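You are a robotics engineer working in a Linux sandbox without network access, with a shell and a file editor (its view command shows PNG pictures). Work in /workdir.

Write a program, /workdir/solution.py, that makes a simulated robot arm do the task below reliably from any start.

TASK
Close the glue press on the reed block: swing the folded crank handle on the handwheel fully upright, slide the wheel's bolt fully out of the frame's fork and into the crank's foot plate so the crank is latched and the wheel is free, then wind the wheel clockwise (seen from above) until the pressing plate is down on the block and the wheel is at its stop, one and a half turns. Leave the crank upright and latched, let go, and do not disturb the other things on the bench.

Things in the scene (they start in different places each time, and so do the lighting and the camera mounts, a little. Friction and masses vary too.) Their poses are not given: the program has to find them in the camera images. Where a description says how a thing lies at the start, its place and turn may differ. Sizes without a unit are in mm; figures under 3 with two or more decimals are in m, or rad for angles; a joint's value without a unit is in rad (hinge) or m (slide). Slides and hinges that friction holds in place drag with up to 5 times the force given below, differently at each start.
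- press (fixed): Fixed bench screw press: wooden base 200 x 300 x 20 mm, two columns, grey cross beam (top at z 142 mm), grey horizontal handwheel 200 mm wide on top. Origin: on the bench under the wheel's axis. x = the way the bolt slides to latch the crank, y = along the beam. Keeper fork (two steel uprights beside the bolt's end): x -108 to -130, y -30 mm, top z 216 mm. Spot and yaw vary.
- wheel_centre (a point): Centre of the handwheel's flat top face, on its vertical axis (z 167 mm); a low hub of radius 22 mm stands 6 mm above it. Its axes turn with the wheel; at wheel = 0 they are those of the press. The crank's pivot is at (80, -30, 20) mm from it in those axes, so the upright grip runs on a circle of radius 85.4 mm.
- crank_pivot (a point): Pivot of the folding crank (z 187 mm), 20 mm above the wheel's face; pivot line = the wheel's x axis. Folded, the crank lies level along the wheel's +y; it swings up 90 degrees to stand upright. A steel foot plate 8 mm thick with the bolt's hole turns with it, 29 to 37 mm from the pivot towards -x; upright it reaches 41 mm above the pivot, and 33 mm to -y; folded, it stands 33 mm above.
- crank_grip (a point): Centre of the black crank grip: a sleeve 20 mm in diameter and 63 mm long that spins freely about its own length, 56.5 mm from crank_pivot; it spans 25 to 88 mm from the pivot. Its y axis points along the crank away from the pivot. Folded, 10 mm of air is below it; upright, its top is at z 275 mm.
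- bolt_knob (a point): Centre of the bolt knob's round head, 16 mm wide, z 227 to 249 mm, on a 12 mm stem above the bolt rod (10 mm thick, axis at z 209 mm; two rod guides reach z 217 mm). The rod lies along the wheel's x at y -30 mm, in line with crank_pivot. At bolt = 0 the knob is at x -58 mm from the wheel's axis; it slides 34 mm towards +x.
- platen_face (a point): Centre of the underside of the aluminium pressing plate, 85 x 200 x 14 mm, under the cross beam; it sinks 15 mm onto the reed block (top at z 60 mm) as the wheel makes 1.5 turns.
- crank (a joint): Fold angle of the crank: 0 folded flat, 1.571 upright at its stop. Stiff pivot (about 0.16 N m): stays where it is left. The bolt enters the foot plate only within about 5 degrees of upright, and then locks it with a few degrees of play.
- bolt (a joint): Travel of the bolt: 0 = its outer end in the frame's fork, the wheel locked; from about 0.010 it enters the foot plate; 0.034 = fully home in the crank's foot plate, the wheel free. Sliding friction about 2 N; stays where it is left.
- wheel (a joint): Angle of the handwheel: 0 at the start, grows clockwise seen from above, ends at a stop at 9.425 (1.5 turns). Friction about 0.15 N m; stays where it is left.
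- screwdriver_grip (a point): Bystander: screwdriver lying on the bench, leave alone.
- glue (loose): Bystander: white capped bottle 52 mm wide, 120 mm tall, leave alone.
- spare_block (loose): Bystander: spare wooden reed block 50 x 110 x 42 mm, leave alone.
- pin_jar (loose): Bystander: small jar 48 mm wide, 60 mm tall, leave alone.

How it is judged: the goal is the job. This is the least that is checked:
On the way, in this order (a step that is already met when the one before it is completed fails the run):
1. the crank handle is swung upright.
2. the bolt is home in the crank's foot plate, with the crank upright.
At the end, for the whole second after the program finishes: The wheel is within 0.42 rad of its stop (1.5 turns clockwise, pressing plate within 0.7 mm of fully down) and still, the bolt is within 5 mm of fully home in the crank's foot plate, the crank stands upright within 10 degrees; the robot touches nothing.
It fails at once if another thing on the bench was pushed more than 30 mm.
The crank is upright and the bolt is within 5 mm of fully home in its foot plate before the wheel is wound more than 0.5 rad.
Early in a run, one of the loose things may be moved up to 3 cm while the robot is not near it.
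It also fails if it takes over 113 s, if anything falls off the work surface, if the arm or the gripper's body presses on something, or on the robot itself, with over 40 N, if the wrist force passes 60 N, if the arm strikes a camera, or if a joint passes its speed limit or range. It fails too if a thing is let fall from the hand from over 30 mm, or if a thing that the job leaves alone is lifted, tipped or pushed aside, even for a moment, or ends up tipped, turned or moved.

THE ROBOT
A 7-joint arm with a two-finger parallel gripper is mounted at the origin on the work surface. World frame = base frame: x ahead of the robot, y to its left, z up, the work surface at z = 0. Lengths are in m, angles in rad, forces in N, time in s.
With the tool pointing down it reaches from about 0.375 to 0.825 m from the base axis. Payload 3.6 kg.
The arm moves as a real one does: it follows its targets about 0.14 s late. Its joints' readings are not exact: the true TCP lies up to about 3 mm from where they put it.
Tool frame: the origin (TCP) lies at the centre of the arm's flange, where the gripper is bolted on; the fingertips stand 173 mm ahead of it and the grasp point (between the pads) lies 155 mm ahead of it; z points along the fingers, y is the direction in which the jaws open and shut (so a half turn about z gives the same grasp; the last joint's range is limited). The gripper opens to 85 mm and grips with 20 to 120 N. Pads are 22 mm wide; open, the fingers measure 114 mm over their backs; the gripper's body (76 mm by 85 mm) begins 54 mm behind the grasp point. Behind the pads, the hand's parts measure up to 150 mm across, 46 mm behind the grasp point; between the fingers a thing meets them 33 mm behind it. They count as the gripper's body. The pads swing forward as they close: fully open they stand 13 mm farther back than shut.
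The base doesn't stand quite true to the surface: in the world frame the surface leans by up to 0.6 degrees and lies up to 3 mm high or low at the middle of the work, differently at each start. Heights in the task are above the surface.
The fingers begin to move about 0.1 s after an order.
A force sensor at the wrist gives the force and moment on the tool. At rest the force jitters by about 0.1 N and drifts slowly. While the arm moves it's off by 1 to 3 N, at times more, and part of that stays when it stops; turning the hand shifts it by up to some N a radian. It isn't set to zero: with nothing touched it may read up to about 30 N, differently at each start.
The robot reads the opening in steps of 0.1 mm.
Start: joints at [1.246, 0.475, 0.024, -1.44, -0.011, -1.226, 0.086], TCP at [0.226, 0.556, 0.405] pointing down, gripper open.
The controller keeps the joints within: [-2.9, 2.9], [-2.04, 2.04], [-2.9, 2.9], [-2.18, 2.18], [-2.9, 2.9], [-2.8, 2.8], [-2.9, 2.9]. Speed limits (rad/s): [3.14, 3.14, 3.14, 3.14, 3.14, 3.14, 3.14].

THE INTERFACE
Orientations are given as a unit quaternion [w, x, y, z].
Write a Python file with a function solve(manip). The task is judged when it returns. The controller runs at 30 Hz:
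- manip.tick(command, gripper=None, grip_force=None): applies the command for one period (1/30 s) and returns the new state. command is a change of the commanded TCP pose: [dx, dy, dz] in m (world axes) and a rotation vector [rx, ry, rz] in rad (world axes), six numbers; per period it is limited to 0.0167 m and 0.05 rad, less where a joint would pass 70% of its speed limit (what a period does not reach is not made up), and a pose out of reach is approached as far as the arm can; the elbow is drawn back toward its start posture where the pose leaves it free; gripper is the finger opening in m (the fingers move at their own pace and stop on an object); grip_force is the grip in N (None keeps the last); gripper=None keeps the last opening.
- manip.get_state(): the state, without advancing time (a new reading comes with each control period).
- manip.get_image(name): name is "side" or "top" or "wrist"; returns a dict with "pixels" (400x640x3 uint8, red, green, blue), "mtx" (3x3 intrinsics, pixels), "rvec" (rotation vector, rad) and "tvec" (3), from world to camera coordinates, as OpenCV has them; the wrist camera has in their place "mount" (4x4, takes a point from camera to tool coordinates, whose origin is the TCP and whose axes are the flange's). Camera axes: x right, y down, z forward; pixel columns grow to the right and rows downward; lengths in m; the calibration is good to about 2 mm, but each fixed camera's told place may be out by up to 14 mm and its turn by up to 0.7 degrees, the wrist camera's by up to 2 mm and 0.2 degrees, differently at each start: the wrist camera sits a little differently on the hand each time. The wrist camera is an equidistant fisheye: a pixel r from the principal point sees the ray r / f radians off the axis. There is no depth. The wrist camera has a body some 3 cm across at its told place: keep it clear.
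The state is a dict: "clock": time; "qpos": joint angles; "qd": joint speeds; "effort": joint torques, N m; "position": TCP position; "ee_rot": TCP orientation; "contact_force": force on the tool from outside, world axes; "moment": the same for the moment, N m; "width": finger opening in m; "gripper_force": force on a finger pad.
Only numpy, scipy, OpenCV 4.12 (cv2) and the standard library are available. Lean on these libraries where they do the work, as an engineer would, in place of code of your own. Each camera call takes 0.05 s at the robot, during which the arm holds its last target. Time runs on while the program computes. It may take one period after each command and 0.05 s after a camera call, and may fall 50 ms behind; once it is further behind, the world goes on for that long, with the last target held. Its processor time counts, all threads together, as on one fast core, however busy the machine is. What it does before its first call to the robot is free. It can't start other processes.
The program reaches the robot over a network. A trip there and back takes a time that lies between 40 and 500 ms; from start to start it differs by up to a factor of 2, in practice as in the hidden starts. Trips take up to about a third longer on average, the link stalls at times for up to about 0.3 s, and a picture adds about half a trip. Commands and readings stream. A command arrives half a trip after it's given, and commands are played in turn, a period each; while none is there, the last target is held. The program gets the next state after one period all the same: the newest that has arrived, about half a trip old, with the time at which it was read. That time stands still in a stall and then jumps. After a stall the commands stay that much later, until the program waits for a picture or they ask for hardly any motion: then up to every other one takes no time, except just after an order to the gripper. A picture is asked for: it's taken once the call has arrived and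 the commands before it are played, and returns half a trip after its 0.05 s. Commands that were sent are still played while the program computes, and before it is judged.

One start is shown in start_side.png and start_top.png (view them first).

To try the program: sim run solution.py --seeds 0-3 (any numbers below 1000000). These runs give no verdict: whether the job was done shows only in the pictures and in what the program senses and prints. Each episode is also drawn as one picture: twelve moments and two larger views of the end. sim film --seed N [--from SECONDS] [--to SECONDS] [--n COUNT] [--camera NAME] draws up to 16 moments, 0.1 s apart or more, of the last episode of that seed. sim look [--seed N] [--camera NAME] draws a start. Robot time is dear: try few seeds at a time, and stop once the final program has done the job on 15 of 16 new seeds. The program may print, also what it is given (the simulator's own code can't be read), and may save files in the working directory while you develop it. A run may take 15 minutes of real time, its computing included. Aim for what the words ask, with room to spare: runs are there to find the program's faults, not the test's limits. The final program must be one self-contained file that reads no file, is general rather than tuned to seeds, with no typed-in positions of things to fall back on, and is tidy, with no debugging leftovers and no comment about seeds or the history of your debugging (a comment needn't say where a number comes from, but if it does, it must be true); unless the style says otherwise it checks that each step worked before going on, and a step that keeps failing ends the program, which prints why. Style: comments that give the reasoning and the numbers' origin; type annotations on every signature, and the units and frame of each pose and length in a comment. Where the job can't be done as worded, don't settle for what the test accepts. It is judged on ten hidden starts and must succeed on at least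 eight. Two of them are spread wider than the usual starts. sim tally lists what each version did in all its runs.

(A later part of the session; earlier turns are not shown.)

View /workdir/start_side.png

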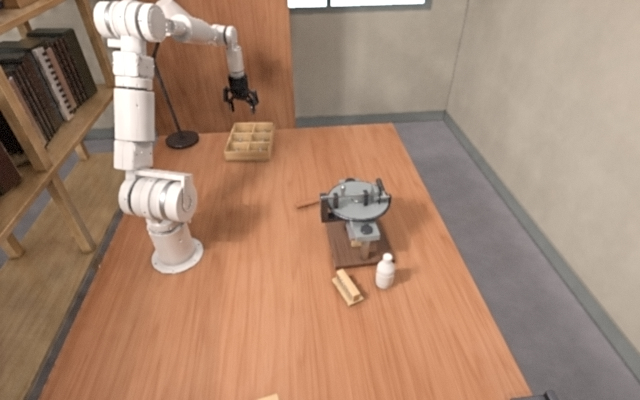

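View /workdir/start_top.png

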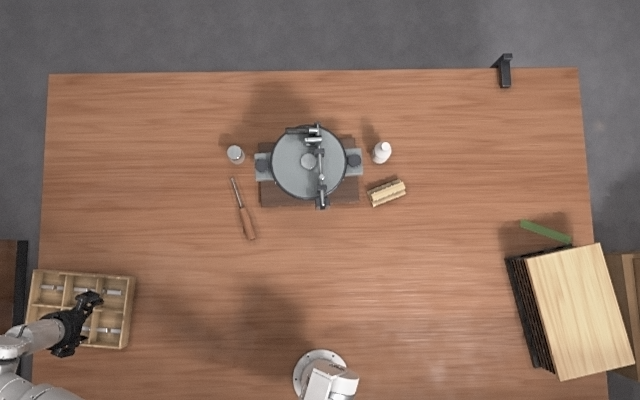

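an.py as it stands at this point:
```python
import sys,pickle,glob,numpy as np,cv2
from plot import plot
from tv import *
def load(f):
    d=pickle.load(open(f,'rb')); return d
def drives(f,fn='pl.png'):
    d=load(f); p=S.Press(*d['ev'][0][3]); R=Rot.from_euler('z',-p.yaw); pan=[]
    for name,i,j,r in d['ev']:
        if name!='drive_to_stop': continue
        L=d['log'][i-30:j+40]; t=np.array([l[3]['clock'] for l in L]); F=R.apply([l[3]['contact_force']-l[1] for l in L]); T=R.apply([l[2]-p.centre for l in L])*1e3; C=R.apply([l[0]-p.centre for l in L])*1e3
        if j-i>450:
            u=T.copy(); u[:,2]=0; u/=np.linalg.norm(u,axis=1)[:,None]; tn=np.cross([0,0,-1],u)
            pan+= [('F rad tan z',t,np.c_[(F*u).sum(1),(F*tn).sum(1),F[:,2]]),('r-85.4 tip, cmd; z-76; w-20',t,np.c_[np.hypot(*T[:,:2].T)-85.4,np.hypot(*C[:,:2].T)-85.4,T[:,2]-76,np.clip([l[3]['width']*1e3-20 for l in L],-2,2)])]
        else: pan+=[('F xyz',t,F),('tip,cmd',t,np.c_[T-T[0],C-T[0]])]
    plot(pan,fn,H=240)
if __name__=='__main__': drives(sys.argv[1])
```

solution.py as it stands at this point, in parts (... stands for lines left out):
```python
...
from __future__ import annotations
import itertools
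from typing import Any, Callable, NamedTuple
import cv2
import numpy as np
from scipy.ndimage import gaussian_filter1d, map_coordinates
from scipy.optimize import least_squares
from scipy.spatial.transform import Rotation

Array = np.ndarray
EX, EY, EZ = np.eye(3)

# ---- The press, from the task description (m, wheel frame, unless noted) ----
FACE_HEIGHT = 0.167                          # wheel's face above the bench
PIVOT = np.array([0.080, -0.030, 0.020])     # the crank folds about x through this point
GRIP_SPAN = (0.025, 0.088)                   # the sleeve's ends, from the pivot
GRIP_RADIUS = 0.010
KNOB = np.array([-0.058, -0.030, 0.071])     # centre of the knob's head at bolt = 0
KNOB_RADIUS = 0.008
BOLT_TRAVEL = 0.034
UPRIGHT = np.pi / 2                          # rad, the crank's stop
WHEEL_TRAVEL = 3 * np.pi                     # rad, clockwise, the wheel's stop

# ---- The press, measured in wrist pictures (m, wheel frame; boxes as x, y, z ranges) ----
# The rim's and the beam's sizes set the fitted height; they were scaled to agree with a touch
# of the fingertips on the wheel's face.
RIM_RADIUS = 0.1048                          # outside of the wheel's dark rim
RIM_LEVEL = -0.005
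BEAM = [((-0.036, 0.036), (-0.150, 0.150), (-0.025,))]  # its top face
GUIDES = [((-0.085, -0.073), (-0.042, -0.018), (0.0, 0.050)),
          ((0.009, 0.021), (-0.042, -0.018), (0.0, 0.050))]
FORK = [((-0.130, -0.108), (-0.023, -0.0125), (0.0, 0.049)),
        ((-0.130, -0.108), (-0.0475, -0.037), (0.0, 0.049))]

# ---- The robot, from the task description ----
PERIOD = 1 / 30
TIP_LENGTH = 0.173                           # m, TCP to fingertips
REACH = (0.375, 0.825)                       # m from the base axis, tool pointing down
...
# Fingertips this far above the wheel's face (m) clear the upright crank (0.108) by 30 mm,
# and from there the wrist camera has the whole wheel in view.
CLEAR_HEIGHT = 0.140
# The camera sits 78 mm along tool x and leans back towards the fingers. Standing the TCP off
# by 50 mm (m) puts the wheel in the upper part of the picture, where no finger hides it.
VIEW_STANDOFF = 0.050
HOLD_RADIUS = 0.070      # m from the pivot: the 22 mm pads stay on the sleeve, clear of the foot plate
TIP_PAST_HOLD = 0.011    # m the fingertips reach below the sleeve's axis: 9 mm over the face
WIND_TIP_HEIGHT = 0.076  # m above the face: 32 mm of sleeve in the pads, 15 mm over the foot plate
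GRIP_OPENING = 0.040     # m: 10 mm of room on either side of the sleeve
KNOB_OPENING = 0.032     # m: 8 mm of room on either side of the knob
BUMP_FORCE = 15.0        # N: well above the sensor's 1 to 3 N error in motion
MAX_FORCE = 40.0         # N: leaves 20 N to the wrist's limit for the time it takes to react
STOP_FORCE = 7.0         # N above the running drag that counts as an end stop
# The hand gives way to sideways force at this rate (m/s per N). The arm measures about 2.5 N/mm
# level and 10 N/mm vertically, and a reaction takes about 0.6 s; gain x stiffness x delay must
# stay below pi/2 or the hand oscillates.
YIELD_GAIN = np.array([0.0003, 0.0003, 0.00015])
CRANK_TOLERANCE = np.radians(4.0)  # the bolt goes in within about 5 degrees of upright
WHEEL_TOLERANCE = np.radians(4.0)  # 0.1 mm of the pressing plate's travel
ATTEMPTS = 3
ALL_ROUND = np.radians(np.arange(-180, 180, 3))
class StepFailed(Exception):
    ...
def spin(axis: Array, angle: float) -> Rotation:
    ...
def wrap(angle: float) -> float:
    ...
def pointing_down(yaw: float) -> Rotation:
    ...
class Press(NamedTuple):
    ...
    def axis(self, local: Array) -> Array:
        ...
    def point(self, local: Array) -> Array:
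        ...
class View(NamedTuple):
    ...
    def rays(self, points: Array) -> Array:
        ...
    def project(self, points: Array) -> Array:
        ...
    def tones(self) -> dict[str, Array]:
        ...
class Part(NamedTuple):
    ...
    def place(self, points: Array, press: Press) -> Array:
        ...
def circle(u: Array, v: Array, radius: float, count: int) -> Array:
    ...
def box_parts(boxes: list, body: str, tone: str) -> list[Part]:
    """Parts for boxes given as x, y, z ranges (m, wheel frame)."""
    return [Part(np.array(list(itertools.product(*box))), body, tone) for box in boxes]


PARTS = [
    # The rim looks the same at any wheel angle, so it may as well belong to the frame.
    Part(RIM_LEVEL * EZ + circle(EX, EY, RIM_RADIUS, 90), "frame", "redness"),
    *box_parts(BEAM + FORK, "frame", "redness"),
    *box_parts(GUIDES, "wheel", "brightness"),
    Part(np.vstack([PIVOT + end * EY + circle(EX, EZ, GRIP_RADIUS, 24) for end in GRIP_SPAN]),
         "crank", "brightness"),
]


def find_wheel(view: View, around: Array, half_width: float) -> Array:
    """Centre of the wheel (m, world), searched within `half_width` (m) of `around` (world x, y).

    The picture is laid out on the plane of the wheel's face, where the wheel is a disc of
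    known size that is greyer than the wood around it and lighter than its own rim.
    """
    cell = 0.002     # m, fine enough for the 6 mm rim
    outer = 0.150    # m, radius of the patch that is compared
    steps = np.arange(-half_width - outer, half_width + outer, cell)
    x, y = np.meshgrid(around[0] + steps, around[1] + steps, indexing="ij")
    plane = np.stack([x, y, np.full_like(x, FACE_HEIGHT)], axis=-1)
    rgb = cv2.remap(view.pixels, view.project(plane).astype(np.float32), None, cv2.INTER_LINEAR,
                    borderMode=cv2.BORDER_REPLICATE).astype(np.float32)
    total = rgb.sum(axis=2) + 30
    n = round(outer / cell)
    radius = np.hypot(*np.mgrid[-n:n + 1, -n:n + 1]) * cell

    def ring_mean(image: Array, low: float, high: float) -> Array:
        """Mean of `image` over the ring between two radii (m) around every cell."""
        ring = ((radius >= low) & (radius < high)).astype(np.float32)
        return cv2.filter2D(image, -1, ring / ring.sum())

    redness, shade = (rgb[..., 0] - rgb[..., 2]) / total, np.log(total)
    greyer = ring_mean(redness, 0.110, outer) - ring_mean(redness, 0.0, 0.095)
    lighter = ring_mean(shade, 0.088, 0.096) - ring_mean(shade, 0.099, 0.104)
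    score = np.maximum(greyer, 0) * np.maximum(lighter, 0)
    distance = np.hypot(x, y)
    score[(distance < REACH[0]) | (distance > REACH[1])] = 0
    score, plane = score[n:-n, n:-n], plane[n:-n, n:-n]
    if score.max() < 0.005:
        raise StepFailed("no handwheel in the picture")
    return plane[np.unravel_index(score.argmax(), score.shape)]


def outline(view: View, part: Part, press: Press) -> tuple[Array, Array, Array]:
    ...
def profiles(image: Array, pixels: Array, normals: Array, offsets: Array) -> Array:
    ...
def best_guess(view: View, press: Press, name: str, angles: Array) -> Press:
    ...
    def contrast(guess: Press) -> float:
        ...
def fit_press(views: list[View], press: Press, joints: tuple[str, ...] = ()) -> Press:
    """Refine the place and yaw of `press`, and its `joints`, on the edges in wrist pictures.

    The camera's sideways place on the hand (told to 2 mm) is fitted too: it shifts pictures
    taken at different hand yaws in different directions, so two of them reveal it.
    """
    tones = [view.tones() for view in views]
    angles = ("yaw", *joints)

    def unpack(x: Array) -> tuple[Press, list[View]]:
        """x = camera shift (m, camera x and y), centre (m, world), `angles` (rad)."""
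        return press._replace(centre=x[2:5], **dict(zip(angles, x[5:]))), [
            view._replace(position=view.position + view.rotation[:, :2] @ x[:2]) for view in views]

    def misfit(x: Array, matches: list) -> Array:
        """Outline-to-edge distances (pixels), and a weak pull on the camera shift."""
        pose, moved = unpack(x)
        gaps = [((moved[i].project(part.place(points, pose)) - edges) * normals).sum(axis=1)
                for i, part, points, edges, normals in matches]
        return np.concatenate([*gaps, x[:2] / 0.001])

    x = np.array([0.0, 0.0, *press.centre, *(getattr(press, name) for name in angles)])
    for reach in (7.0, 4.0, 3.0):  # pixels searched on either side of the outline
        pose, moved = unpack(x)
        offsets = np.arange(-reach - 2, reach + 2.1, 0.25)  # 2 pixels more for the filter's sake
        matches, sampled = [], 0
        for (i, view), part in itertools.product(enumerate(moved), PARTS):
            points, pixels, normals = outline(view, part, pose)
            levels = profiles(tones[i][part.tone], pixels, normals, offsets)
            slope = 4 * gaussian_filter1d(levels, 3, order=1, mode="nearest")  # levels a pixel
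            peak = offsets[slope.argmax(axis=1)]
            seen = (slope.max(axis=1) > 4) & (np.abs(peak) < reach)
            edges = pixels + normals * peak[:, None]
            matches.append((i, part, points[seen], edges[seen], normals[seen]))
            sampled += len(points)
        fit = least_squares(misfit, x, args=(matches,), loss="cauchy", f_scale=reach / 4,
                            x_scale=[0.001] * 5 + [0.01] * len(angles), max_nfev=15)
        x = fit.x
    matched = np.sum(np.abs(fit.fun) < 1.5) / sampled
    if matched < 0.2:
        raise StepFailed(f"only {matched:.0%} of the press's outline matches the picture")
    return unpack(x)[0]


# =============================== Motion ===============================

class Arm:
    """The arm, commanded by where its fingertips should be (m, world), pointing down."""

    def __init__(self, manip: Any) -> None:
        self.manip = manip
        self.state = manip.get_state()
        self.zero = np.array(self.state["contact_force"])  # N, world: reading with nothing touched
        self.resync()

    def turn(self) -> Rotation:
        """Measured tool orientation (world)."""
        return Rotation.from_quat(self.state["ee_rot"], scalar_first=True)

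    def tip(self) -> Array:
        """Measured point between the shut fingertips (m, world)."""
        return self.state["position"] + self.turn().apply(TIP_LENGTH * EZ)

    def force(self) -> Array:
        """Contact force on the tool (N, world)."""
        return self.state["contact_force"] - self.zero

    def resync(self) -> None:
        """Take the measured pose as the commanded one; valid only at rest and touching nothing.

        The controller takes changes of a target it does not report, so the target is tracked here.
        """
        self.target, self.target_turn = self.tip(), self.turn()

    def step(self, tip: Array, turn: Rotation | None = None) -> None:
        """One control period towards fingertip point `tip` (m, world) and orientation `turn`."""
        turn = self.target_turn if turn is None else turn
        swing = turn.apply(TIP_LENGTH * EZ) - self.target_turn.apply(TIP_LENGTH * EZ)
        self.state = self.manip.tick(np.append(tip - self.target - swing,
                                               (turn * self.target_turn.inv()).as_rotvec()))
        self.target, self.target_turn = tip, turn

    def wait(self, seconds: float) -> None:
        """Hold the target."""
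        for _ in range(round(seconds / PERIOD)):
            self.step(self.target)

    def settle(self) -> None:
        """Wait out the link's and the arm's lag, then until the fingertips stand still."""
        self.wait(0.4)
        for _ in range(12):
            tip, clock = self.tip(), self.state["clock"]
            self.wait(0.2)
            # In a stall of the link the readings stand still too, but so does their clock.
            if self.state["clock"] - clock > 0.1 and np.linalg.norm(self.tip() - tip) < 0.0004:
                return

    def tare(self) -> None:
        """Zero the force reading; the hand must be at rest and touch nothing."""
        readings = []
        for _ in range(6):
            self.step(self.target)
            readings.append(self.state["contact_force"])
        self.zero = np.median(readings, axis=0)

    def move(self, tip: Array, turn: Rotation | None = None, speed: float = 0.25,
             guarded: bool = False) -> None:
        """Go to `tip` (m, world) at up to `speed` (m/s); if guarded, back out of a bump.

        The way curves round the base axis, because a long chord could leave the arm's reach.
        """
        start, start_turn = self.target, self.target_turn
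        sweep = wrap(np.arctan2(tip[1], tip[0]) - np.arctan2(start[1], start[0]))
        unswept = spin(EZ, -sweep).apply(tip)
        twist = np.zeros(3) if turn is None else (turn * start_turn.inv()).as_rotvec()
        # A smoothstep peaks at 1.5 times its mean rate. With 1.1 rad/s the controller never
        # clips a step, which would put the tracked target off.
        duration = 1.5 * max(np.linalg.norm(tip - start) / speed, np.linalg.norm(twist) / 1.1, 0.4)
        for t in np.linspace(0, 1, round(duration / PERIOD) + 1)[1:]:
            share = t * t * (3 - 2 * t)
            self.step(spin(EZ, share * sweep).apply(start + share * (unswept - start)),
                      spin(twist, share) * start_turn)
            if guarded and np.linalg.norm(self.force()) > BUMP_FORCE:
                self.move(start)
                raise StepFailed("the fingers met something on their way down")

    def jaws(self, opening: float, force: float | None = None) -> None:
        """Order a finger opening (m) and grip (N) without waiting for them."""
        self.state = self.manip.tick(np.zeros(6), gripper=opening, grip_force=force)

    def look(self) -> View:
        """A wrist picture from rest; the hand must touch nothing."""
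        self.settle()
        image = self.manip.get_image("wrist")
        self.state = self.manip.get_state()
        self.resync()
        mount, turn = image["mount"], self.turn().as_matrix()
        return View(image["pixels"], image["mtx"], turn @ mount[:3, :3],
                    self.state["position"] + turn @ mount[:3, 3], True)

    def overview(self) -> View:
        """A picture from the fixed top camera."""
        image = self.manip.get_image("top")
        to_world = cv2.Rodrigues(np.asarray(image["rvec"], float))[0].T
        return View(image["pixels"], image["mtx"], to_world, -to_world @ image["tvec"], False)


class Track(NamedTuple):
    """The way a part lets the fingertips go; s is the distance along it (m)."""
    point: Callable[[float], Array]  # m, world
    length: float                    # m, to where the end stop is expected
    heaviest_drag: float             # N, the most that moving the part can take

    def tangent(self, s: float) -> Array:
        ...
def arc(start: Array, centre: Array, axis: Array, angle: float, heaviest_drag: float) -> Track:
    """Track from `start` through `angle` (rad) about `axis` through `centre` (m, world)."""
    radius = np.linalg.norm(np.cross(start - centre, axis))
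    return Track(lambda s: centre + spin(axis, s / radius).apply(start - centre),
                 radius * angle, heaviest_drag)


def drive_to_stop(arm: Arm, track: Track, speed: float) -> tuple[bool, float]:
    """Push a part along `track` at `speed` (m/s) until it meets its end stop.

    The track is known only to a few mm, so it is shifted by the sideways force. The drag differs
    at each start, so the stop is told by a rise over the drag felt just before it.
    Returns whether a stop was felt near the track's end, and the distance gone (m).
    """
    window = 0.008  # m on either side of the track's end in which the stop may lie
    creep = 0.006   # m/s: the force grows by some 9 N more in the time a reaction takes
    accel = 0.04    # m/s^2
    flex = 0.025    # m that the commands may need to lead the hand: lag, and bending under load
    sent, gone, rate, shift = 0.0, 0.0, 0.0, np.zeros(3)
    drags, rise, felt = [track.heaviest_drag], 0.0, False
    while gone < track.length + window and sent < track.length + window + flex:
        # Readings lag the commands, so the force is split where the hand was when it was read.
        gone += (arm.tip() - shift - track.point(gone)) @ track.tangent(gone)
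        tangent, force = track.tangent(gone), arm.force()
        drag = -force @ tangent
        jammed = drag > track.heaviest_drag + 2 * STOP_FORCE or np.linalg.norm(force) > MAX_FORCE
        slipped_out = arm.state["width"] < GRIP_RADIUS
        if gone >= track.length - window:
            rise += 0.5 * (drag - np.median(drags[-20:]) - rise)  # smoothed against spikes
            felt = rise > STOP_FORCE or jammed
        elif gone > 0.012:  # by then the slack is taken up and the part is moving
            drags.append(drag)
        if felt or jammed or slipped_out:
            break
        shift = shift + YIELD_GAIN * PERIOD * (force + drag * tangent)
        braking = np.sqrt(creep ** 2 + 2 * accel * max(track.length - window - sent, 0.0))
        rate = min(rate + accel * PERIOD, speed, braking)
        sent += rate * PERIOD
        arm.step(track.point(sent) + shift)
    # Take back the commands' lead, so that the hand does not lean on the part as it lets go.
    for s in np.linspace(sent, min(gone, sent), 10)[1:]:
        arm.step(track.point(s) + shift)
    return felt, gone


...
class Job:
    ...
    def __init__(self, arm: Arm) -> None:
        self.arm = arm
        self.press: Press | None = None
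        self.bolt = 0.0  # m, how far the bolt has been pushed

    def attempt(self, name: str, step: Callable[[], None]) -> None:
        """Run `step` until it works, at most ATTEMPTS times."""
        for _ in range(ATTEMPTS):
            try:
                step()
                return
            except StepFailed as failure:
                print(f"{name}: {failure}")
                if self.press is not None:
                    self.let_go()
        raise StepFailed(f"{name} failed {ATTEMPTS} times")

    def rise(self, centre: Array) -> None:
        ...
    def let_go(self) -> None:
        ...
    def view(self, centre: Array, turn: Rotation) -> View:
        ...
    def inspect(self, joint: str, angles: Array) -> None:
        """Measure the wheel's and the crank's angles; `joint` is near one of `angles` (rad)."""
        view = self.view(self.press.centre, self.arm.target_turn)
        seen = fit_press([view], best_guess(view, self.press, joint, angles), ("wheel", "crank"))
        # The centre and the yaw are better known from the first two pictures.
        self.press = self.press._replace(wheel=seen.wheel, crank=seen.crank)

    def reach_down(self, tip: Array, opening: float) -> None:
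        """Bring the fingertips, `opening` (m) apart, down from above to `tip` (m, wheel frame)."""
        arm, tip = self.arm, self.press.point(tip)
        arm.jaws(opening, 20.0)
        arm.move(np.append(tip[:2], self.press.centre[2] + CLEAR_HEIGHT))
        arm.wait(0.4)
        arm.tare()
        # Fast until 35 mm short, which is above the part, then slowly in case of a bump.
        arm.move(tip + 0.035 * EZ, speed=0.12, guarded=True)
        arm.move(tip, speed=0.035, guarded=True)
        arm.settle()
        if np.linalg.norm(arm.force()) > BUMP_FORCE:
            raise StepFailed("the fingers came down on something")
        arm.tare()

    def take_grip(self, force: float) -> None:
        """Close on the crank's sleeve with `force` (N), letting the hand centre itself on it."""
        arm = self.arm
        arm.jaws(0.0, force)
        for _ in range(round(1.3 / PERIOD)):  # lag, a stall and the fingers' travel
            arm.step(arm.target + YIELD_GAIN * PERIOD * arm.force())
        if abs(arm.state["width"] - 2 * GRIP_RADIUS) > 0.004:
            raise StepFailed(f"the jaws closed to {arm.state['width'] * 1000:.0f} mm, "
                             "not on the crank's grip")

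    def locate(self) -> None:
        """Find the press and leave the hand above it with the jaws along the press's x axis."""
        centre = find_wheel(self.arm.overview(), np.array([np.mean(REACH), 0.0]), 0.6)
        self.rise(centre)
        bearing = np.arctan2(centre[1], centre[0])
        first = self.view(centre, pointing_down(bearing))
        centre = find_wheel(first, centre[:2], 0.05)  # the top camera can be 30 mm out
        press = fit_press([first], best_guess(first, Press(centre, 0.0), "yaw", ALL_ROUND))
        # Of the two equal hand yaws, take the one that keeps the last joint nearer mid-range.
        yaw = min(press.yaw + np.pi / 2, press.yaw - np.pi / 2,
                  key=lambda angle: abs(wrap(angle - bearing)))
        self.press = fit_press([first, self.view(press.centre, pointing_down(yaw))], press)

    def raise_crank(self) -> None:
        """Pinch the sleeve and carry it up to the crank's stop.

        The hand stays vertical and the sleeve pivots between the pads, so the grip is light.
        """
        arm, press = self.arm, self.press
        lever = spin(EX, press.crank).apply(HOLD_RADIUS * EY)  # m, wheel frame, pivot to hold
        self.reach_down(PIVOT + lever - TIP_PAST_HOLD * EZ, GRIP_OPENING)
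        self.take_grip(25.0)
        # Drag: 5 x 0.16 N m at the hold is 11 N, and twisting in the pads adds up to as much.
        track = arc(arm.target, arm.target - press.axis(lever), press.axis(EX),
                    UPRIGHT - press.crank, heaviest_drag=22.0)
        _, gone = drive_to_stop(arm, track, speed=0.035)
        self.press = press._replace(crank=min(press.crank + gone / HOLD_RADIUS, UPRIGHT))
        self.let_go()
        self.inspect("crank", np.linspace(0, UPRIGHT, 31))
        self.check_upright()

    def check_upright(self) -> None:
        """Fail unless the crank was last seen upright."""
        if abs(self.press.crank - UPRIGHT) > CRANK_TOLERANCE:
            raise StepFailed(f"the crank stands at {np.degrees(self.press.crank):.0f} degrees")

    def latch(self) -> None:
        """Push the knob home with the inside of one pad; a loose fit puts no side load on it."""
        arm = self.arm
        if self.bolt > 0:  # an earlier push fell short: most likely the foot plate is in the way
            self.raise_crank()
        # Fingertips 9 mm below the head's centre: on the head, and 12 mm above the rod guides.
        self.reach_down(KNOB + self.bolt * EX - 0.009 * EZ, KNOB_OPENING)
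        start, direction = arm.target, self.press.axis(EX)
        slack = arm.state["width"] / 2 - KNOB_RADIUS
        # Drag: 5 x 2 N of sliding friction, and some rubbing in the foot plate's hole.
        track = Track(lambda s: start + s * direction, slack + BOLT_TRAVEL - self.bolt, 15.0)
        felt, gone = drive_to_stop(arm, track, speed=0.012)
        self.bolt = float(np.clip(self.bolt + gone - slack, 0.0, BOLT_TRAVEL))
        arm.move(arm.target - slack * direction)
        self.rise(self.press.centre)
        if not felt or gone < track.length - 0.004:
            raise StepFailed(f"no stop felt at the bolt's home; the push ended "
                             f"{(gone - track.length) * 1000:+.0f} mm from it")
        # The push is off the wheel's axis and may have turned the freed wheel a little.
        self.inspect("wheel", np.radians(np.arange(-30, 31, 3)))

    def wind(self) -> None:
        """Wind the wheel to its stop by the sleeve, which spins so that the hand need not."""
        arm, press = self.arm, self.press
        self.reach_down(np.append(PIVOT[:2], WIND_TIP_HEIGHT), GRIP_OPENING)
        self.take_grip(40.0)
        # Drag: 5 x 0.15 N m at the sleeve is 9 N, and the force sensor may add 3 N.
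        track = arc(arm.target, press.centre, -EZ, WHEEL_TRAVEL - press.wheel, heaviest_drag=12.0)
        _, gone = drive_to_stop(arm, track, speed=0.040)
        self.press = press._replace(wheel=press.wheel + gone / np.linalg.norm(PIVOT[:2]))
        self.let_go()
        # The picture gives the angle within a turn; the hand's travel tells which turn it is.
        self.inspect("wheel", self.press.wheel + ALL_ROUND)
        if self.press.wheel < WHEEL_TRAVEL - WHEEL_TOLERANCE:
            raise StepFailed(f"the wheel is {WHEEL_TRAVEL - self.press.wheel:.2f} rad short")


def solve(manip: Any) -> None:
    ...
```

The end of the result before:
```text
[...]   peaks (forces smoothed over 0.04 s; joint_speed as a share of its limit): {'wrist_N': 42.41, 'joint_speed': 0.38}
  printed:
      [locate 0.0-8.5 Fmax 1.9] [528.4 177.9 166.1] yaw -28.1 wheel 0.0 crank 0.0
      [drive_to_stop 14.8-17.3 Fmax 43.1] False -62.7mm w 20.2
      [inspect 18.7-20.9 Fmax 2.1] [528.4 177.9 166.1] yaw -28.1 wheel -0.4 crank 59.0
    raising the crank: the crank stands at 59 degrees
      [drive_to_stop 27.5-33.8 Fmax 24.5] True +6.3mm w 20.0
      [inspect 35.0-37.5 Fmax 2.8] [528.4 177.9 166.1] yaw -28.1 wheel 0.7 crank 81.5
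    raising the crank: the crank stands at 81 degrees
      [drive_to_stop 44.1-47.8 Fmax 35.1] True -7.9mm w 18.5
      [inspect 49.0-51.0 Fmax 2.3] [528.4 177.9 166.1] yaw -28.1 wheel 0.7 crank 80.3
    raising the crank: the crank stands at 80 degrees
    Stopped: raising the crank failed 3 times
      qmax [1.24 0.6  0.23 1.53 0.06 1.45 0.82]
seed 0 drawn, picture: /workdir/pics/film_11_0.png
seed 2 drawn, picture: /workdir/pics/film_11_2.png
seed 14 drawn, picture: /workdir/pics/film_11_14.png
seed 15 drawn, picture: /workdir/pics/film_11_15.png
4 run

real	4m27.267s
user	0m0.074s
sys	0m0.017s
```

```bash
cd /workdir; cat > an2.py <<'E'
from an import *
import sys
pan=[];ims=[]
for f in sys.argv[1:]:
    d=load(f); p=S.Press(*d['ev'][0][3]); R=Rot.from_euler('z',-p.yaw)
    name,i,j,r=d['ev'][1]
    L=d['log'][i-45:j+25]; t=np.array([l[3]['clock'] for l in L]); F=R.apply([l[3]['contact_force']-l[1] for l in L]); T=R.apply([l[2]-p.centre for l in L]); C=R.apply([l[0]-p.centre for l in L])
    u=T-S.PIVOT+[0,0,.011]; x=u[:,0].copy(); u[:,0]=0; rr=np.linalg.norm(u,axis=1); u/=rr[:,None]; tn=np.cross([1,0,0],u)
    tilt=np.array([R.apply(Rot.from_quat(l[3]['ee_rot'],scalar_first=True).apply([0,0,1]))[:2] for l in L])
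    pan+=[(f+' F x, rad, tan; angle/3',t,np.c_[F[:,0],(F*u).sum(1),(F*tn).sum(1),np.degrees(np.arctan2(u[:,2],u[:,1]))/3]),('x, r-70, w-20, tilt deg xy',t,np.c_[x*1e3,rr*1e3-70,np.clip([l[3]['width']*1e3-20 for l in L],-3,3),np.degrees(tilt)])]
    ins=[e for e in d['ev'] if e[0]=='inspect']
    for e,(n,im,st) in list(zip(ins,d['ims'][3:]))[:3]: ims.append(draw(wv(im,st),S.Press(*e[3]),2))
plot(pan,'pl.png',H=200)
while len(ims)%3: ims.append(0*ims[0])
cv2.imwrite('z.png',np.vstack([np.hstack(ims[i:i+3]) for i in range(0,len(ims),3)]))
E
python3 an2.py d/b_598* d/b_528* d/b_512*
```

View /workdir/pl.png

View /workdir/z.png

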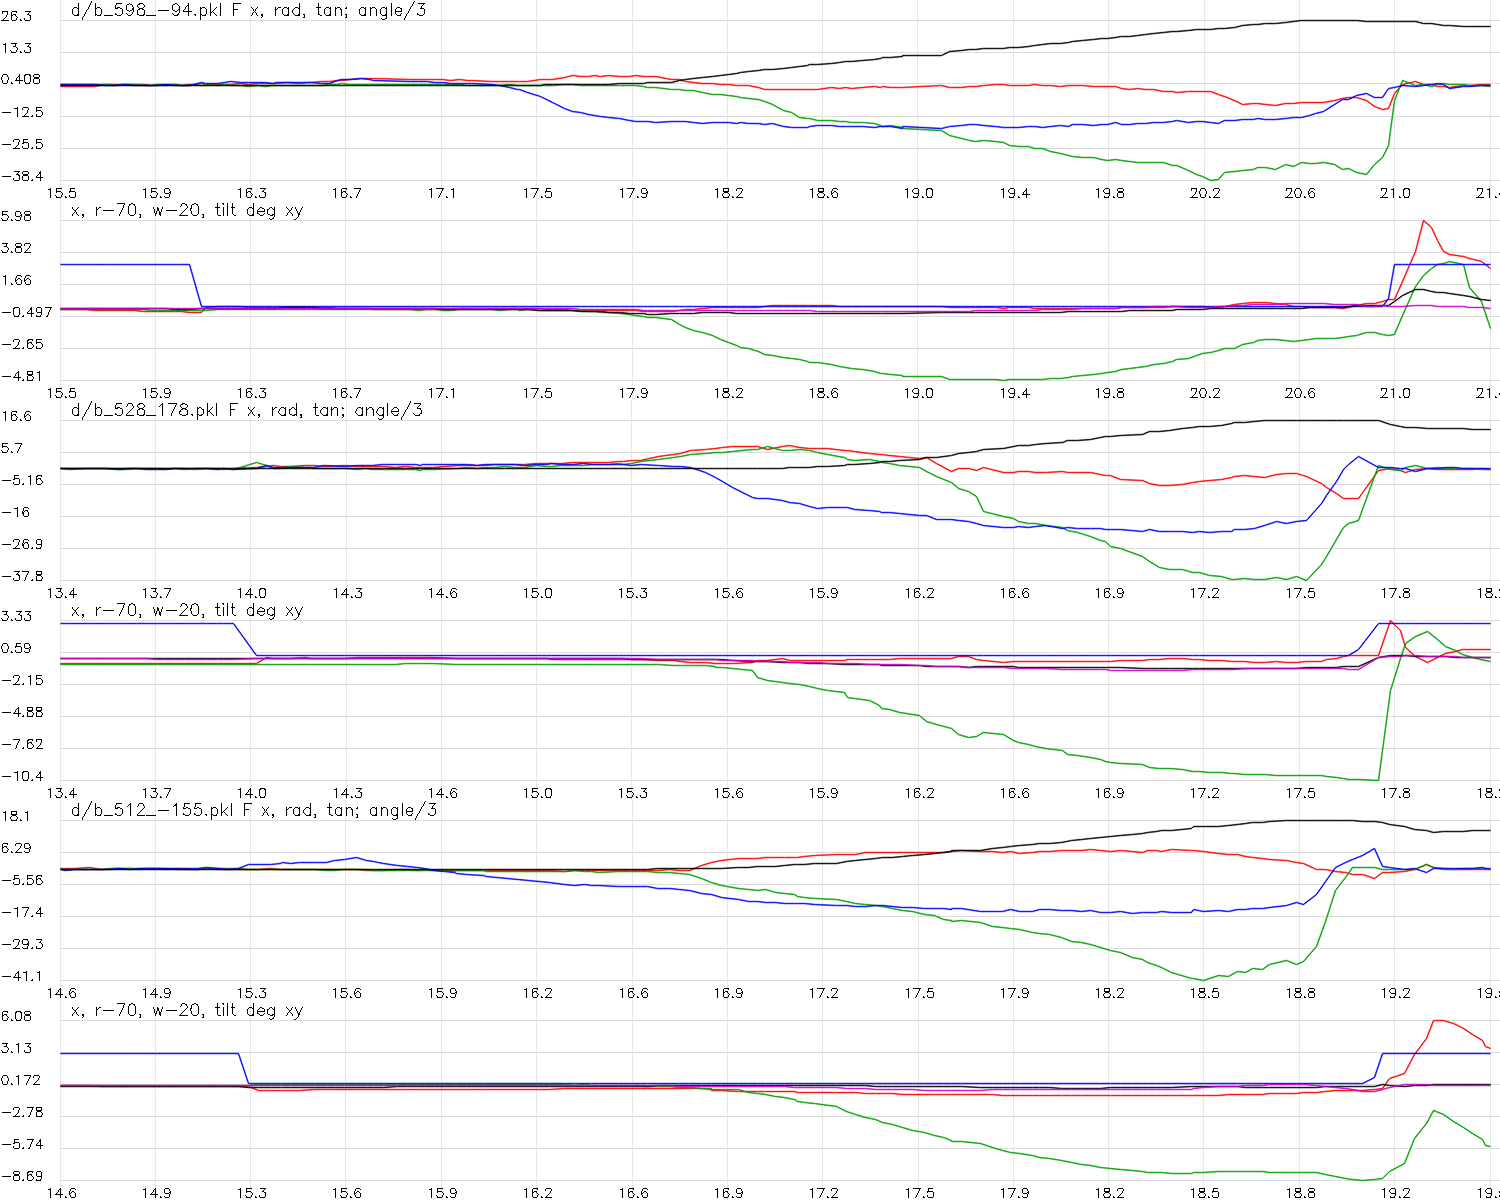

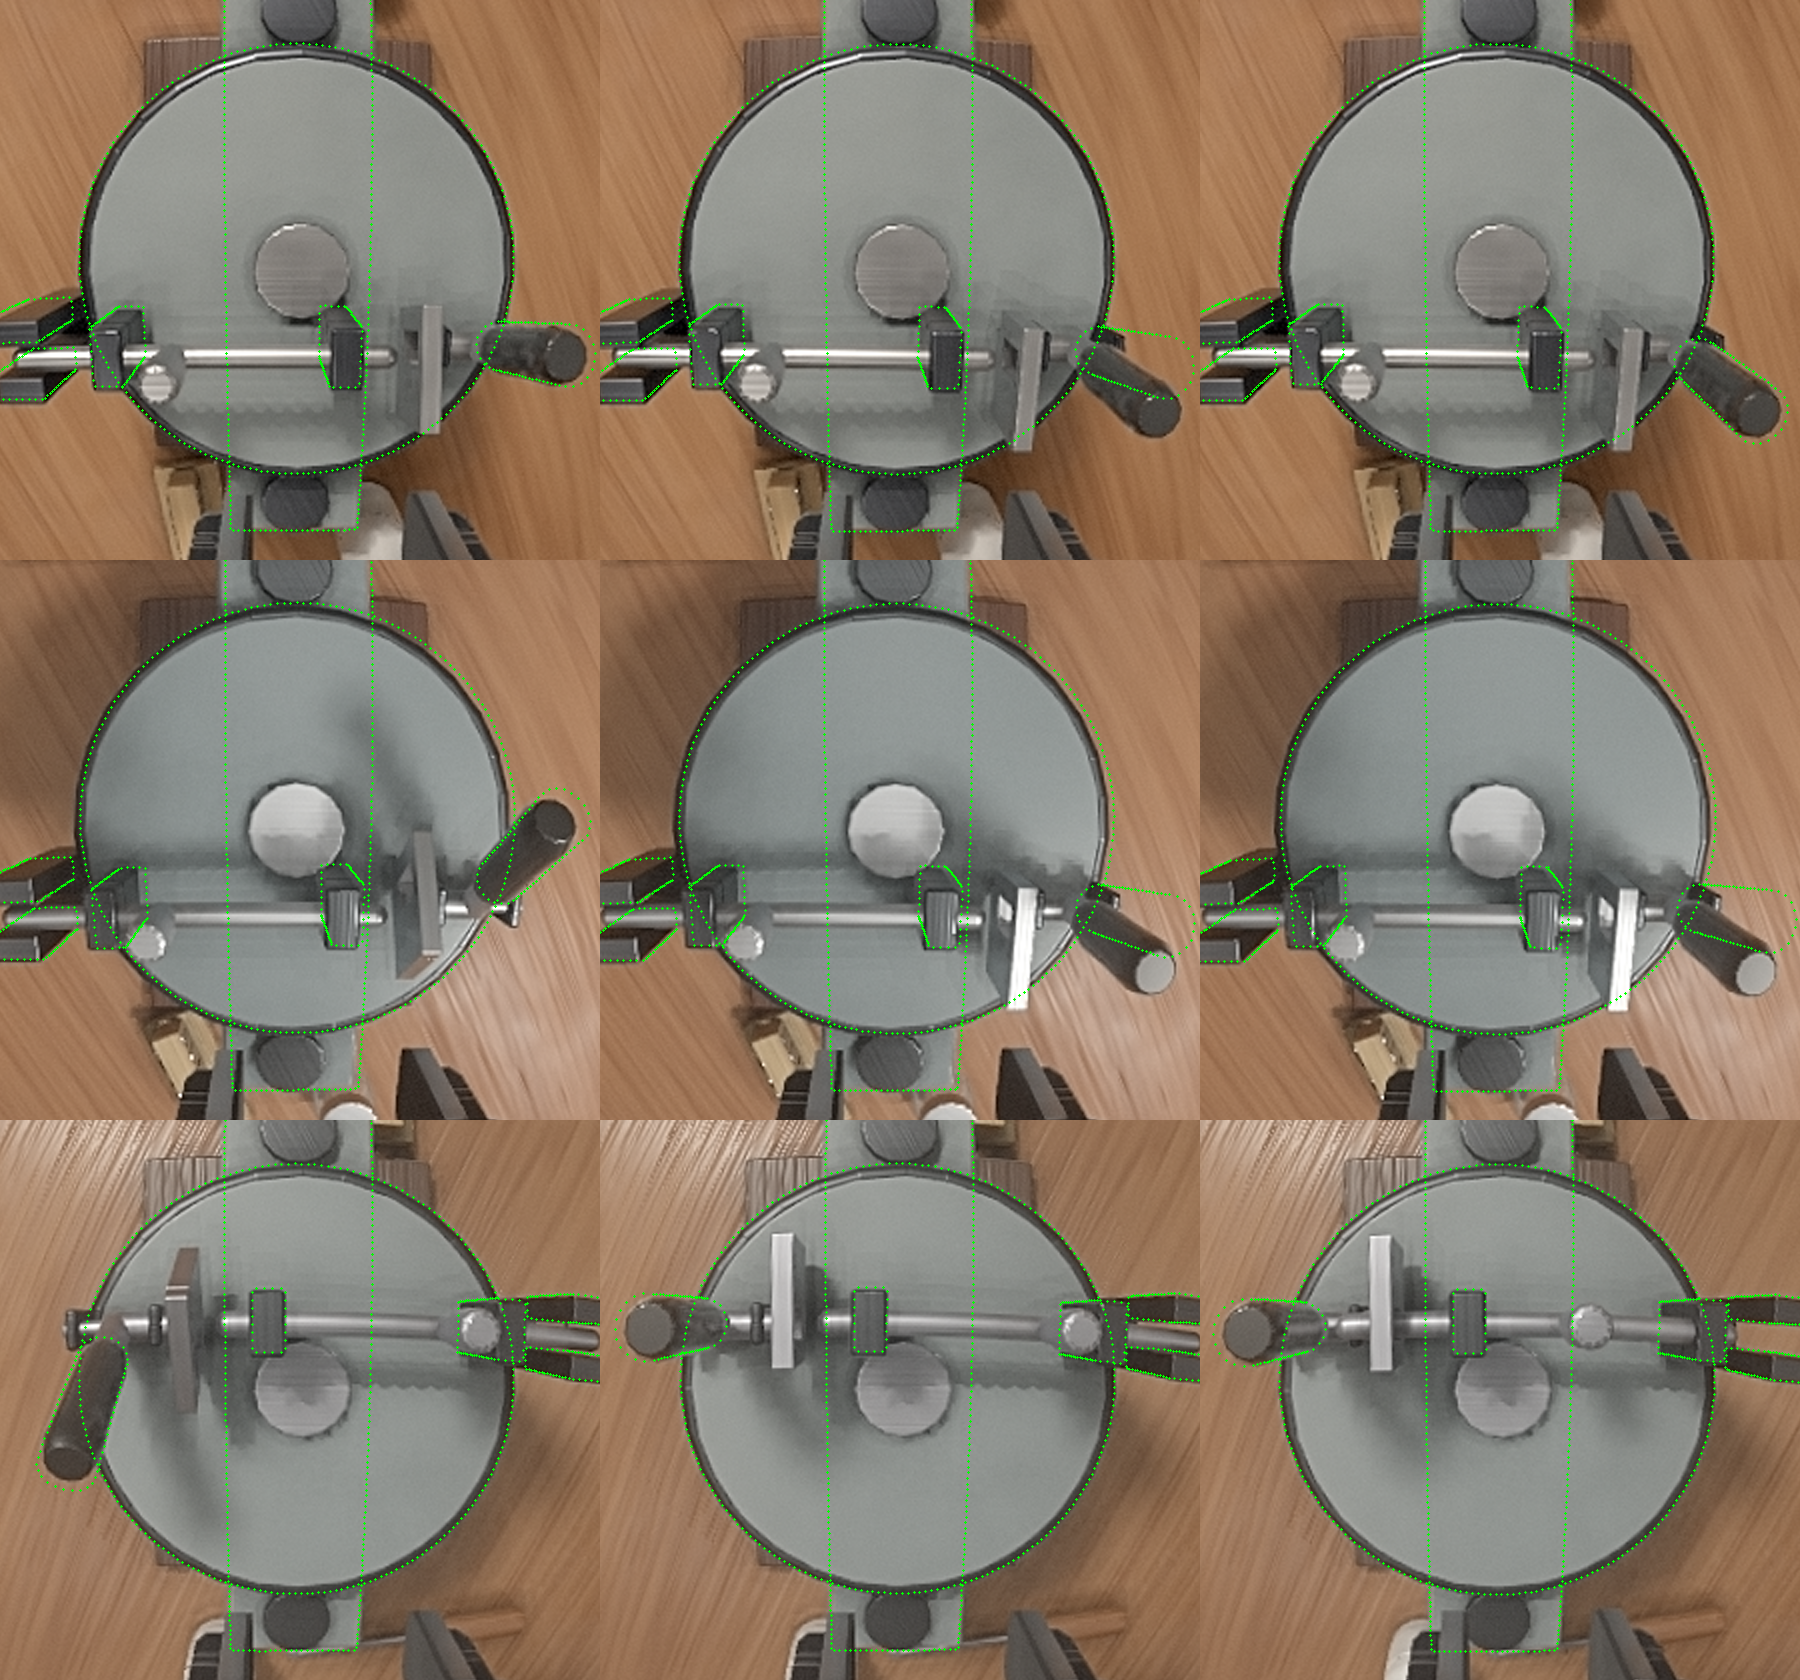

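```bash
cd /workdir; cat > fk.py <<'E'
import pickle,glob,numpy as np
from scipy.spatial.transform import Rotation as Rot
from scipy.optimize import least_squares
st=[l[3] for f in glob.glob('d/b_*') for l in pickle.load(open(f,'rb'))['log'][::15]]
Q=np.array([s['qpos'] for s in st]); P=np.array([s['position'] for s in st]); RR=Rot.from_quat([s['ee_rot'] for s in st],scalar_first=True)
def fk(Q,x,sg):
    Q=np.atleast_2d(Q); R=Rot.identity(len(Q)); p=np.zeros((len(Q),3))
    offs=[(0,0,x[0]),(0,0,0),(x[4],0,x[1]),(x[5],0,0),(0,0,x[2]),(x[6],0,0),(0,0,x[3])]
    for i,ax in enumerate('zyzyzyz'):
        R=R*Rot.from_euler(ax,sg[i]*Q[:,i]); p=p+R.apply(offs[i])
    return p,R
import itertools
best=[]
for s in itertools.product([1,-1],repeat=3):
    sg=[1,1,s[0],-1,s[1],-1,s[2]]
    r=least_squares(lambda x:np.r_[(fk(Q,x,sg)[0]-P).ravel()],[.3,.4,.4,.1,0,0,0]); D=fk(Q,r.x,sg)[1].inv()*RR
    best.append((np.std(r.fun)+np.std((D*D[0].inv()).magnitude()),sg,r.x,D[0]))
best.sort(key=lambda b:b[0]); _,SG,X,D0=best[0]
if __name__=='__main__': print(best[0][0],SG,np.round(X,4),D0.as_rotvec())
E
python3 fk.py
```

```text
0.02250499500402783 [1, 1, 1, -1, 1, -1, 1] [-0.2155  0.5406  0.3912 -0.2261 -0.015  -0.0412  0.015 ] [ 2.24774792e-16 -3.88247368e-17  3.14118408e+00]
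```

```bash
cd /workdir; cat >> fk.py <<'E'
if __name__=='__main__':
  for sg in itertools.product([1,-1],repeat=4):
    SG=[1,1,sg[0],-1,sg[1],-1,sg[2]] 
    if sg[3]<0: continue
    R=Rot.identity(len(Q)); A=[]
    for i,ax in enumerate('zyzyzyz'):
        R=R*Rot.from_euler(ax,SG[i]*Q[:,i]); A.append(R.as_matrix())
    D=R.inv()*RR; A=np.concatenate(A,2).reshape(-1,21)
    x=np.linalg.lstsq(A,P.ravel(),rcond=1e-7)[0]
    print(SG,np.std((D*D[0].inv()).magnitude()),np.std(A@x-P.ravel()),np.round(x.reshape(7,3),4).tolist())
E
python3 fk.py
```

```text
0.02250499500402783 [1, 1, 1, -1, 1, -1, 1] [-0.2155  0.5406  0.3912 -0.2261 -0.015  -0.0412  0.015 ] [ 2.24774792e-16 -3.88247368e-17  3.14118408e+00]
[1, 1, 1, -1, 1, -1, 1] 1.0823532463068451e-16 1.8490935831654802e-16 [[0.0, 0.0354, 0.2478], [-0.0, 0.0354, 0.2443], [0.0, -0.0304, 0.2443], [0.0, -0.0304, 0.198], [-0.0, -0.0279, 0.198], [0.0, -0.0279, 0.0715], [-0.0, -0.0, 0.0715]]
[1, 1, 1, -1, 1, -1, -1] 0.8418936339109078 3.130564673673995e-16 [[0.0, 0.0354, 0.2478], [-0.0, 0.0354, 0.2443], [0.0, -0.0304, 0.2443], [0.0, -0.0304, 0.198], [-0.0, -0.0279, 0.198], [0.0, -0.0279, 0.0715], [-0.0, 0.0, 0.0715]]
[1, 1, 1, -1, -1, -1, 1] 0.04159313945536846 0.0001132299034660003 [[0.0247, 0.0353, 0.2334], [-0.0235, 0.0353, 0.2443], [0.0228, -0.0843, 0.2443], [0.2593, -0.0843, 0.1984], [-0.2594, 0.0262, 0.1984], [0.0249, 0.0262, 0.0643], [-0.0, -0.0, 0.0643]]
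[1, 1, 1, -1, -1, -1, -1] 0.8341674945634288 0.00011321082025640182 [[0.0246, 0.0352, 0.2335], [-0.0235, 0.0352, 0.2443], [0.0228, -0.0842, 0.2443], [0.2596, -0.0842, 0.1985], [-0.2597, 0.0261, 0.1985], [0.0248, 0.0261, 0.0643], [0.0, 0.0, 0.0643]]
[1, 1, -1, -1, 1, -1, 1] 0.11384867969903689 0.001607236733273426 [[-0.1038, -0.1148, 0.1461], [0.9157, -0.1148, 0.2355], [-0.9157, 0.1304, 0.2355], [-0.1485, 0.1304, 0.1993], [0.1365, -0.0383, 0.1993], [-0.1033, -0.0383, 0.0176], [-0.0003, 0.0006, 0.0176]]
[1, 1, -1, -1, 1, -1, -1] 0.8104921351764314 0.0016154423855086425 [[-0.1061, -0.1146, 0.1474], [0.9147, -0.1146, 0.2354], [-0.9148, 0.1297, 0.2354], [-0.1424, 0.1297, 0.1993], [0.1303, -0.0376, 0.1993], [-0.1057, -0.0376, 0.0182], [0.0001, -0.0006, 0.0182]]
[1, 1, -1, -1, -1, -1, 1] 0.11832139555287134 0.0016387364714986888 [[0.0951, -0.1159, 0.1162], [0.6919, -0.1159, 0.2354], [-0.6905, 0.0525, 0.2354], [0.083, 0.0525, 0.1999], [-0.0958, 0.0407, 0.1999], [0.0983, 0.0407, 0.0025], [-0.0003, 0.0006, 0.0025]]
[1, 1, -1, -1, -1, -1, -1] 0.8111106523780175 0.0016458914069716216 [[0.0968, -0.1157, 0.1164], [0.6865, -0.1157, 0.2353], [-0.685, 0.0524, 0.2353], [0.0765, 0.0524, 0.1999], [-0.0893, 0.0409, 0.1999], [0.0999, 0.0409, 0.0024], [0.0002, -0.0006, 0.0024]]
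```

```bash
cd /workdir; cat > ed.py <<'E'
s=open('solution.py').read()
def between(a,b,new):
    global s
    i=s.index(a); j=s.index(b,i) if b else len(s); s=s[:i]+new+s[j:]
def rep(a,b):
    global s
    assert s.count(a)==1,a; s=s.replace(a,b)
rep("GRIP_SPAN = (0.025, 0.088)                   # the sleeve's ends, from the pivot\n","")
rep("GRIP_RADIUS = 0.010\n","GRIP_RADIUS = 0.010                          # of the crank's grip, a sleeve that spins freely\n")
rep("GUIDES = [(","# The sleeve's rounded shape, as (distance from the pivot, radius).\nSLEEVE = [(0.025, 0.009), (0.035, 0.010), (0.072, 0.010), (0.088, 0.0075)]\nGUIDES = [(")
between('    Part(np.vstack([PIVOT','def find_wheel','''    # Folded, the sleeve is seen against the wheel; upright, mostly against the bench.
    *(Part(np.vstack([PIVOT + along * EY + circle(EX, EZ, radius, 24) for along, radius in SLEEVE]),
           "crank", tone) for tone in ("brightness", "redness")),
]


''')
rep('np.linspace(0, UPRIGHT, 31)','np.radians(np.arange(0, 93))')
rep("TIP_PAST_HOLD = 0.011    # m the fingertips reach below the sleeve's axis: 9 mm over the face","TIP_PAST_HOLD = 0.009    # m the fingertips reach past the sleeve's axis: 7 mm over the face when tilted")
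rep('''    heaviest_drag: float             # N, the most that moving the part can take
''','''    heaviest_drag: float             # N, the most that moving the part can take
    twist: Array = np.zeros(3)       # rad/m, world: how the hand turns as it goes
''')
rep('''def drive_to_stop(arm: Arm, track: Track, speed: float) -> tuple[bool, float]:
    """Push a part along `track` at `speed` (m/s) until it meets its end stop.
''','''def drive(arm: Arm, track: Track, speed: float, window: float = STOP_WINDOW) -> tuple[bool, float]:
    """Push a part along `track` at `speed` (m/s) to a stop within `window` (m) of the track's end.
''')
rep("    window = 0.008  # m on either side of the track's end in which the stop may lie\n","")
rep("# The hand gives way","STOP_WINDOW = 0.008      # m on either side of its expected place in which a stop may lie\n# The hand gives way")
rep("    Returns whether a stop was felt near the track's end, and the distance gone (m).","    With a window of 0 the part is simply taken to the track's end.\n    Returns whether a stop was felt near the track's end, and the distance gone (m).")
rep("    drags, rise, felt =","    turn = arm.target_turn\n    drags, rise, felt =")
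rep("arm.step(track.point(sent) + shift)","arm.step(track.point(sent) + shift, spin(track.twist, sent) * turn)")
rep("arm.step(track.point(s) + shift)","arm.step(track.point(s) + shift, spin(track.twist, s) * turn)")
s=s.replace('drive_to_stop','drive')
rep("        self.bolt = 0.0  # m","        self.down: Rotation | None = None  # tool orientation (world), jaws along the press's x\n        self.bolt = 0.0  # m")
rep("self.view(self.press.centre, self.arm.target_turn)","self.view(self.press.centre, self.down)")
rep('''        self.press = fit_press([first, self.view(press.centre, pointing_down(yaw))], press)''','''        self.down = pointing_down(yaw)
        self.press = fit_press([first, self.view(press.centre, self.down)], press)''')
rep('''    def reach_down(self, tip: Array, opening: float) -> None:
        """Bring the fingertips, `opening` (m) apart, down from above to `tip` (m, wheel frame)."""
        arm, tip = self.arm, self.press.point(tip)
''','''    def reach_down(self, tip: Array, turn: Rotation, opening: float) -> None:
        """Lower the fingertips, `opening` (m) apart, to `tip` (m, world) at orientation `turn`."""
        arm = self.arm
''')
rep("self.press.centre[2] + CLEAR_HEIGHT))\n        arm.wait","self.press.centre[2] + CLEAR_HEIGHT), turn)\n        arm.wait")
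rep("self.reach_down(KNOB + self.bolt * EX - 0.009 * EZ, KNOB_OPENING)","self.reach_down(self.press.point(KNOB + self.bolt * EX - 0.009 * EZ), self.down,\n                        KNOB_OPENING)")
rep("self.reach_down(np.append(PIVOT[:2], WIND_TIP_HEIGHT), GRIP_OPENING)","self.reach_down(press.point(np.append(PIVOT[:2], WIND_TIP_HEIGHT)), self.down, GRIP_OPENING)")
between('    def raise_crank','        self.let_go()\n        self.inspect("crank"','''    def raise_crank(self) -> None:
        """Pinch the sleeve and carry it up to the crank's stop, the hand turning with it.

        Twisting the sleeve in the pads would make it pivot on some unknown spot and bind, but
        turning the hand a full 90 degrees could take the wrist out of reach. So the crank goes
        up in bites of about 45 degrees, the hand leaning from one side to the other in each.
        """
        arm, hinge, pivot = self.arm, self.press.axis(EX), self.press.point(PIVOT)
        goals = [UPRIGHT / 2, UPRIGHT] if self.press.crank < np.radians(35) else [UPRIGHT]
        for bite, goal in enumerate(goals):
            angle = max(goal - self.press.crank, 0.0)
            turn = spin(hinge, -angle / 2) * self.down
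            hold = pivot + spin(hinge, self.press.crank).apply(self.press.axis(HOLD_RADIUS * EY))
            tip = hold + turn.apply(TIP_PAST_HOLD * EZ)
            if bite == 0:
                self.reach_down(tip, turn, GRIP_OPENING)
            else:  # the open jaws can turn back about the sleeve without leaving it
                arm.jaws(GRIP_OPENING)
                arm.wait(0.3)
                arm.move(tip, turn)
                arm.settle()
                arm.tare()
            self.take_grip()
            radius = np.linalg.norm(tip - pivot)
            # Drag: 5 x 0.16 N m at the hold is 11 N, and turning the hand shifts the sensor.
            track = arc(arm.target, arm.target + pivot - tip, hinge, angle, heaviest_drag=16.0)
            _, gone = drive(arm, track._replace(twist=hinge / radius), speed=0.035,
                            window=STOP_WINDOW if goal == UPRIGHT else 0.0)
            self.press = self.press._replace(crank=min(self.press.crank + gone / radius, UPRIGHT))
''')
rep('''    def take_grip(self, force: float) -> None:
        """Close on the crank's sleeve with `force` (N), letting''','''    def take_grip(self) -> None:
        """Close on the crank's sleeve, letting''')
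rep("arm.jaws(0.0, force)","arm.jaws(0.0, GRIP_FORCE)")
rep("self.take_grip(40.0)","self.take_grip()")
rep("BUMP_FORCE = 15","GRIP_FORCE = 30.0        # N: holds the drag with ease, yet slips before a bind gets dangerous\nBUMP_FORCE = 15")
open('solution.py','w').write(s)
w=open('wrap.txt').read().replace('drive_to_stop','drive'); open('wrap.txt','w').write(w)
E
python3 ed.py; sed -i "s/name!='drive_to_stop'/not name.startswith('drive')/" an.py
cat > t2.py <<'E'
from an import *
import sys,warnings; warnings.simplefilter('ignore')
ims=[]
for f in sorted(glob.glob(sys.argv[1])):
    d=load(f); p=S.Press(*d['ev'][0][3]); print(f, fmt(S.fit_press([wv(*x[1:]) for x in d['ims'][1:3]],p)),info())
    ins=[e for e in d['ev'] if e[0]=='inspect']
    for e,(n,im,st) in list(zip(ins,d['ims'][3:])):
        v=wv(im,st); q=S.Press(*e[3]); t=time.process_time()
        g=S.best_guess(v,q,'wheel',q.wheel+S.ALL_ROUND+.025) if q.wheel>1 else S.best_guess(v,q,'crank',np.radians(np.arange(0,93)))
        r=S.fit_press([v],g,('wheel','crank')); print('   ',round(np.degrees(g.crank),1),fmt(r),round(time.process_time()-t,2),round(np.mean(abs(LS[-1][0].fun)<1.5)*len(LS[-1][0].fun)/sum(len(S.outline(v,pt,r)[0]) for pt in S.PARTS),2)); ims.append(draw(v,r,2))
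ims=ims[-9:]
while len(ims)%3: ims.append(0*ims[0])
cv2.imwrite('z.png',np.vstack([np.hstack(ims[i:i+3]) for i in range(0,len(ims),3)]))
E
python3 t2.py 'd/b_*'
```

```text
d/b_512_-155.pkl [ 512.  -155.4  168. ] yaw 25.95 wheel 0.0 crank 0.0 shift [-0.2 -0.6] 131:-0.00 100:-0.12 48:+0.92 31:+0.39 39:+0.31 47:-0.09 48:+1.17
    59.0 [ 511.2 -154.9  167.6] yaw 26.02 wheel -0.2 crank 60.7 0.4 0.5
    88.0 [ 511.4 -154.9  168. ] yaw 26.04 wheel 0.6 crank 89.3 0.45 0.52
    89.0 [ 511.6 -154.9  168.1] yaw 25.98 wheel -0.3 crank 89.5 0.44 0.54
    91.6 [ 511.4 -155.1  168.1] yaw 25.90 wheel 539.9 crank 90.6 0.74 0.54
d/b_528_178.pkl [528.5 177.8 166.1] yaw -28.14 wheel 0.0 crank 0.0 shift [ 2.8 -1.1] 127:-0.04 99:-0.44 25:+0.38 33:+0.09 45:-0.24 55:-0.34 25:+1.09
    59.0 [525.3 178.2 166.2] yaw -28.09 wheel -0.1 crank 59.0 0.48 0.47
    92.0 [525.3 178.1 166.4] yaw -28.12 wheel 0.8 crank 90.9 0.39 0.49
    92.0 [525.3 178.1 166.4] yaw -28.11 wheel 0.9 crank 91.0 0.33 0.5
d/b_565_51.pkl [564.9  51.  170. ] yaw 7.11 wheel 0.0 crank 0.0 shift [ 0.6 -1. ] 146:-0.05 106:-0.44 40:+0.70 31:+0.44 31:+0.57 51:+0.31 53:+0.31
    91.0 [565.1  52.  170.3] yaw 7.16 wheel 0.8 crank 91.0 0.4 0.55
    91.0 [565.2  51.9 170.3] yaw 7.12 wheel -0.0 crank 90.8 0.4 0.6
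    89.5 [565.1  51.8 170.4] yaw 7.00 wheel 540.3 crank 89.5 0.65 0.58
d/b_598_-94.pkl [598.4 -93.7 165.1] yaw -24.34 wheel 0.0 crank 0.0 shift [-0.4 -1.6] 146:-0.03 96:-0.53 33:+0.32 35:+0.06 37:-0.29 50:-0.24 51:+0.37
    81.0 [598.  -94.8 165.3] yaw -24.06 wheel 0.3 crank 79.3 0.31 0.52
    92.0 [598.  -95.1 165.2] yaw -24.13 wheel 1.3 crank 90.9 0.3 0.52
    92.0 [598.  -95.1 165.3] yaw -24.14 wheel 1.2 crank 90.9 0.32 0.53
    92.0 [597.9 -95.5 165.2] yaw -24.15 wheel 0.4 crank 90.9 0.41 0.54
    91.9 [597.5 -95.2 164.9] yaw -24.18 wheel 540.1 crank 89.4 0.76 0.51
```

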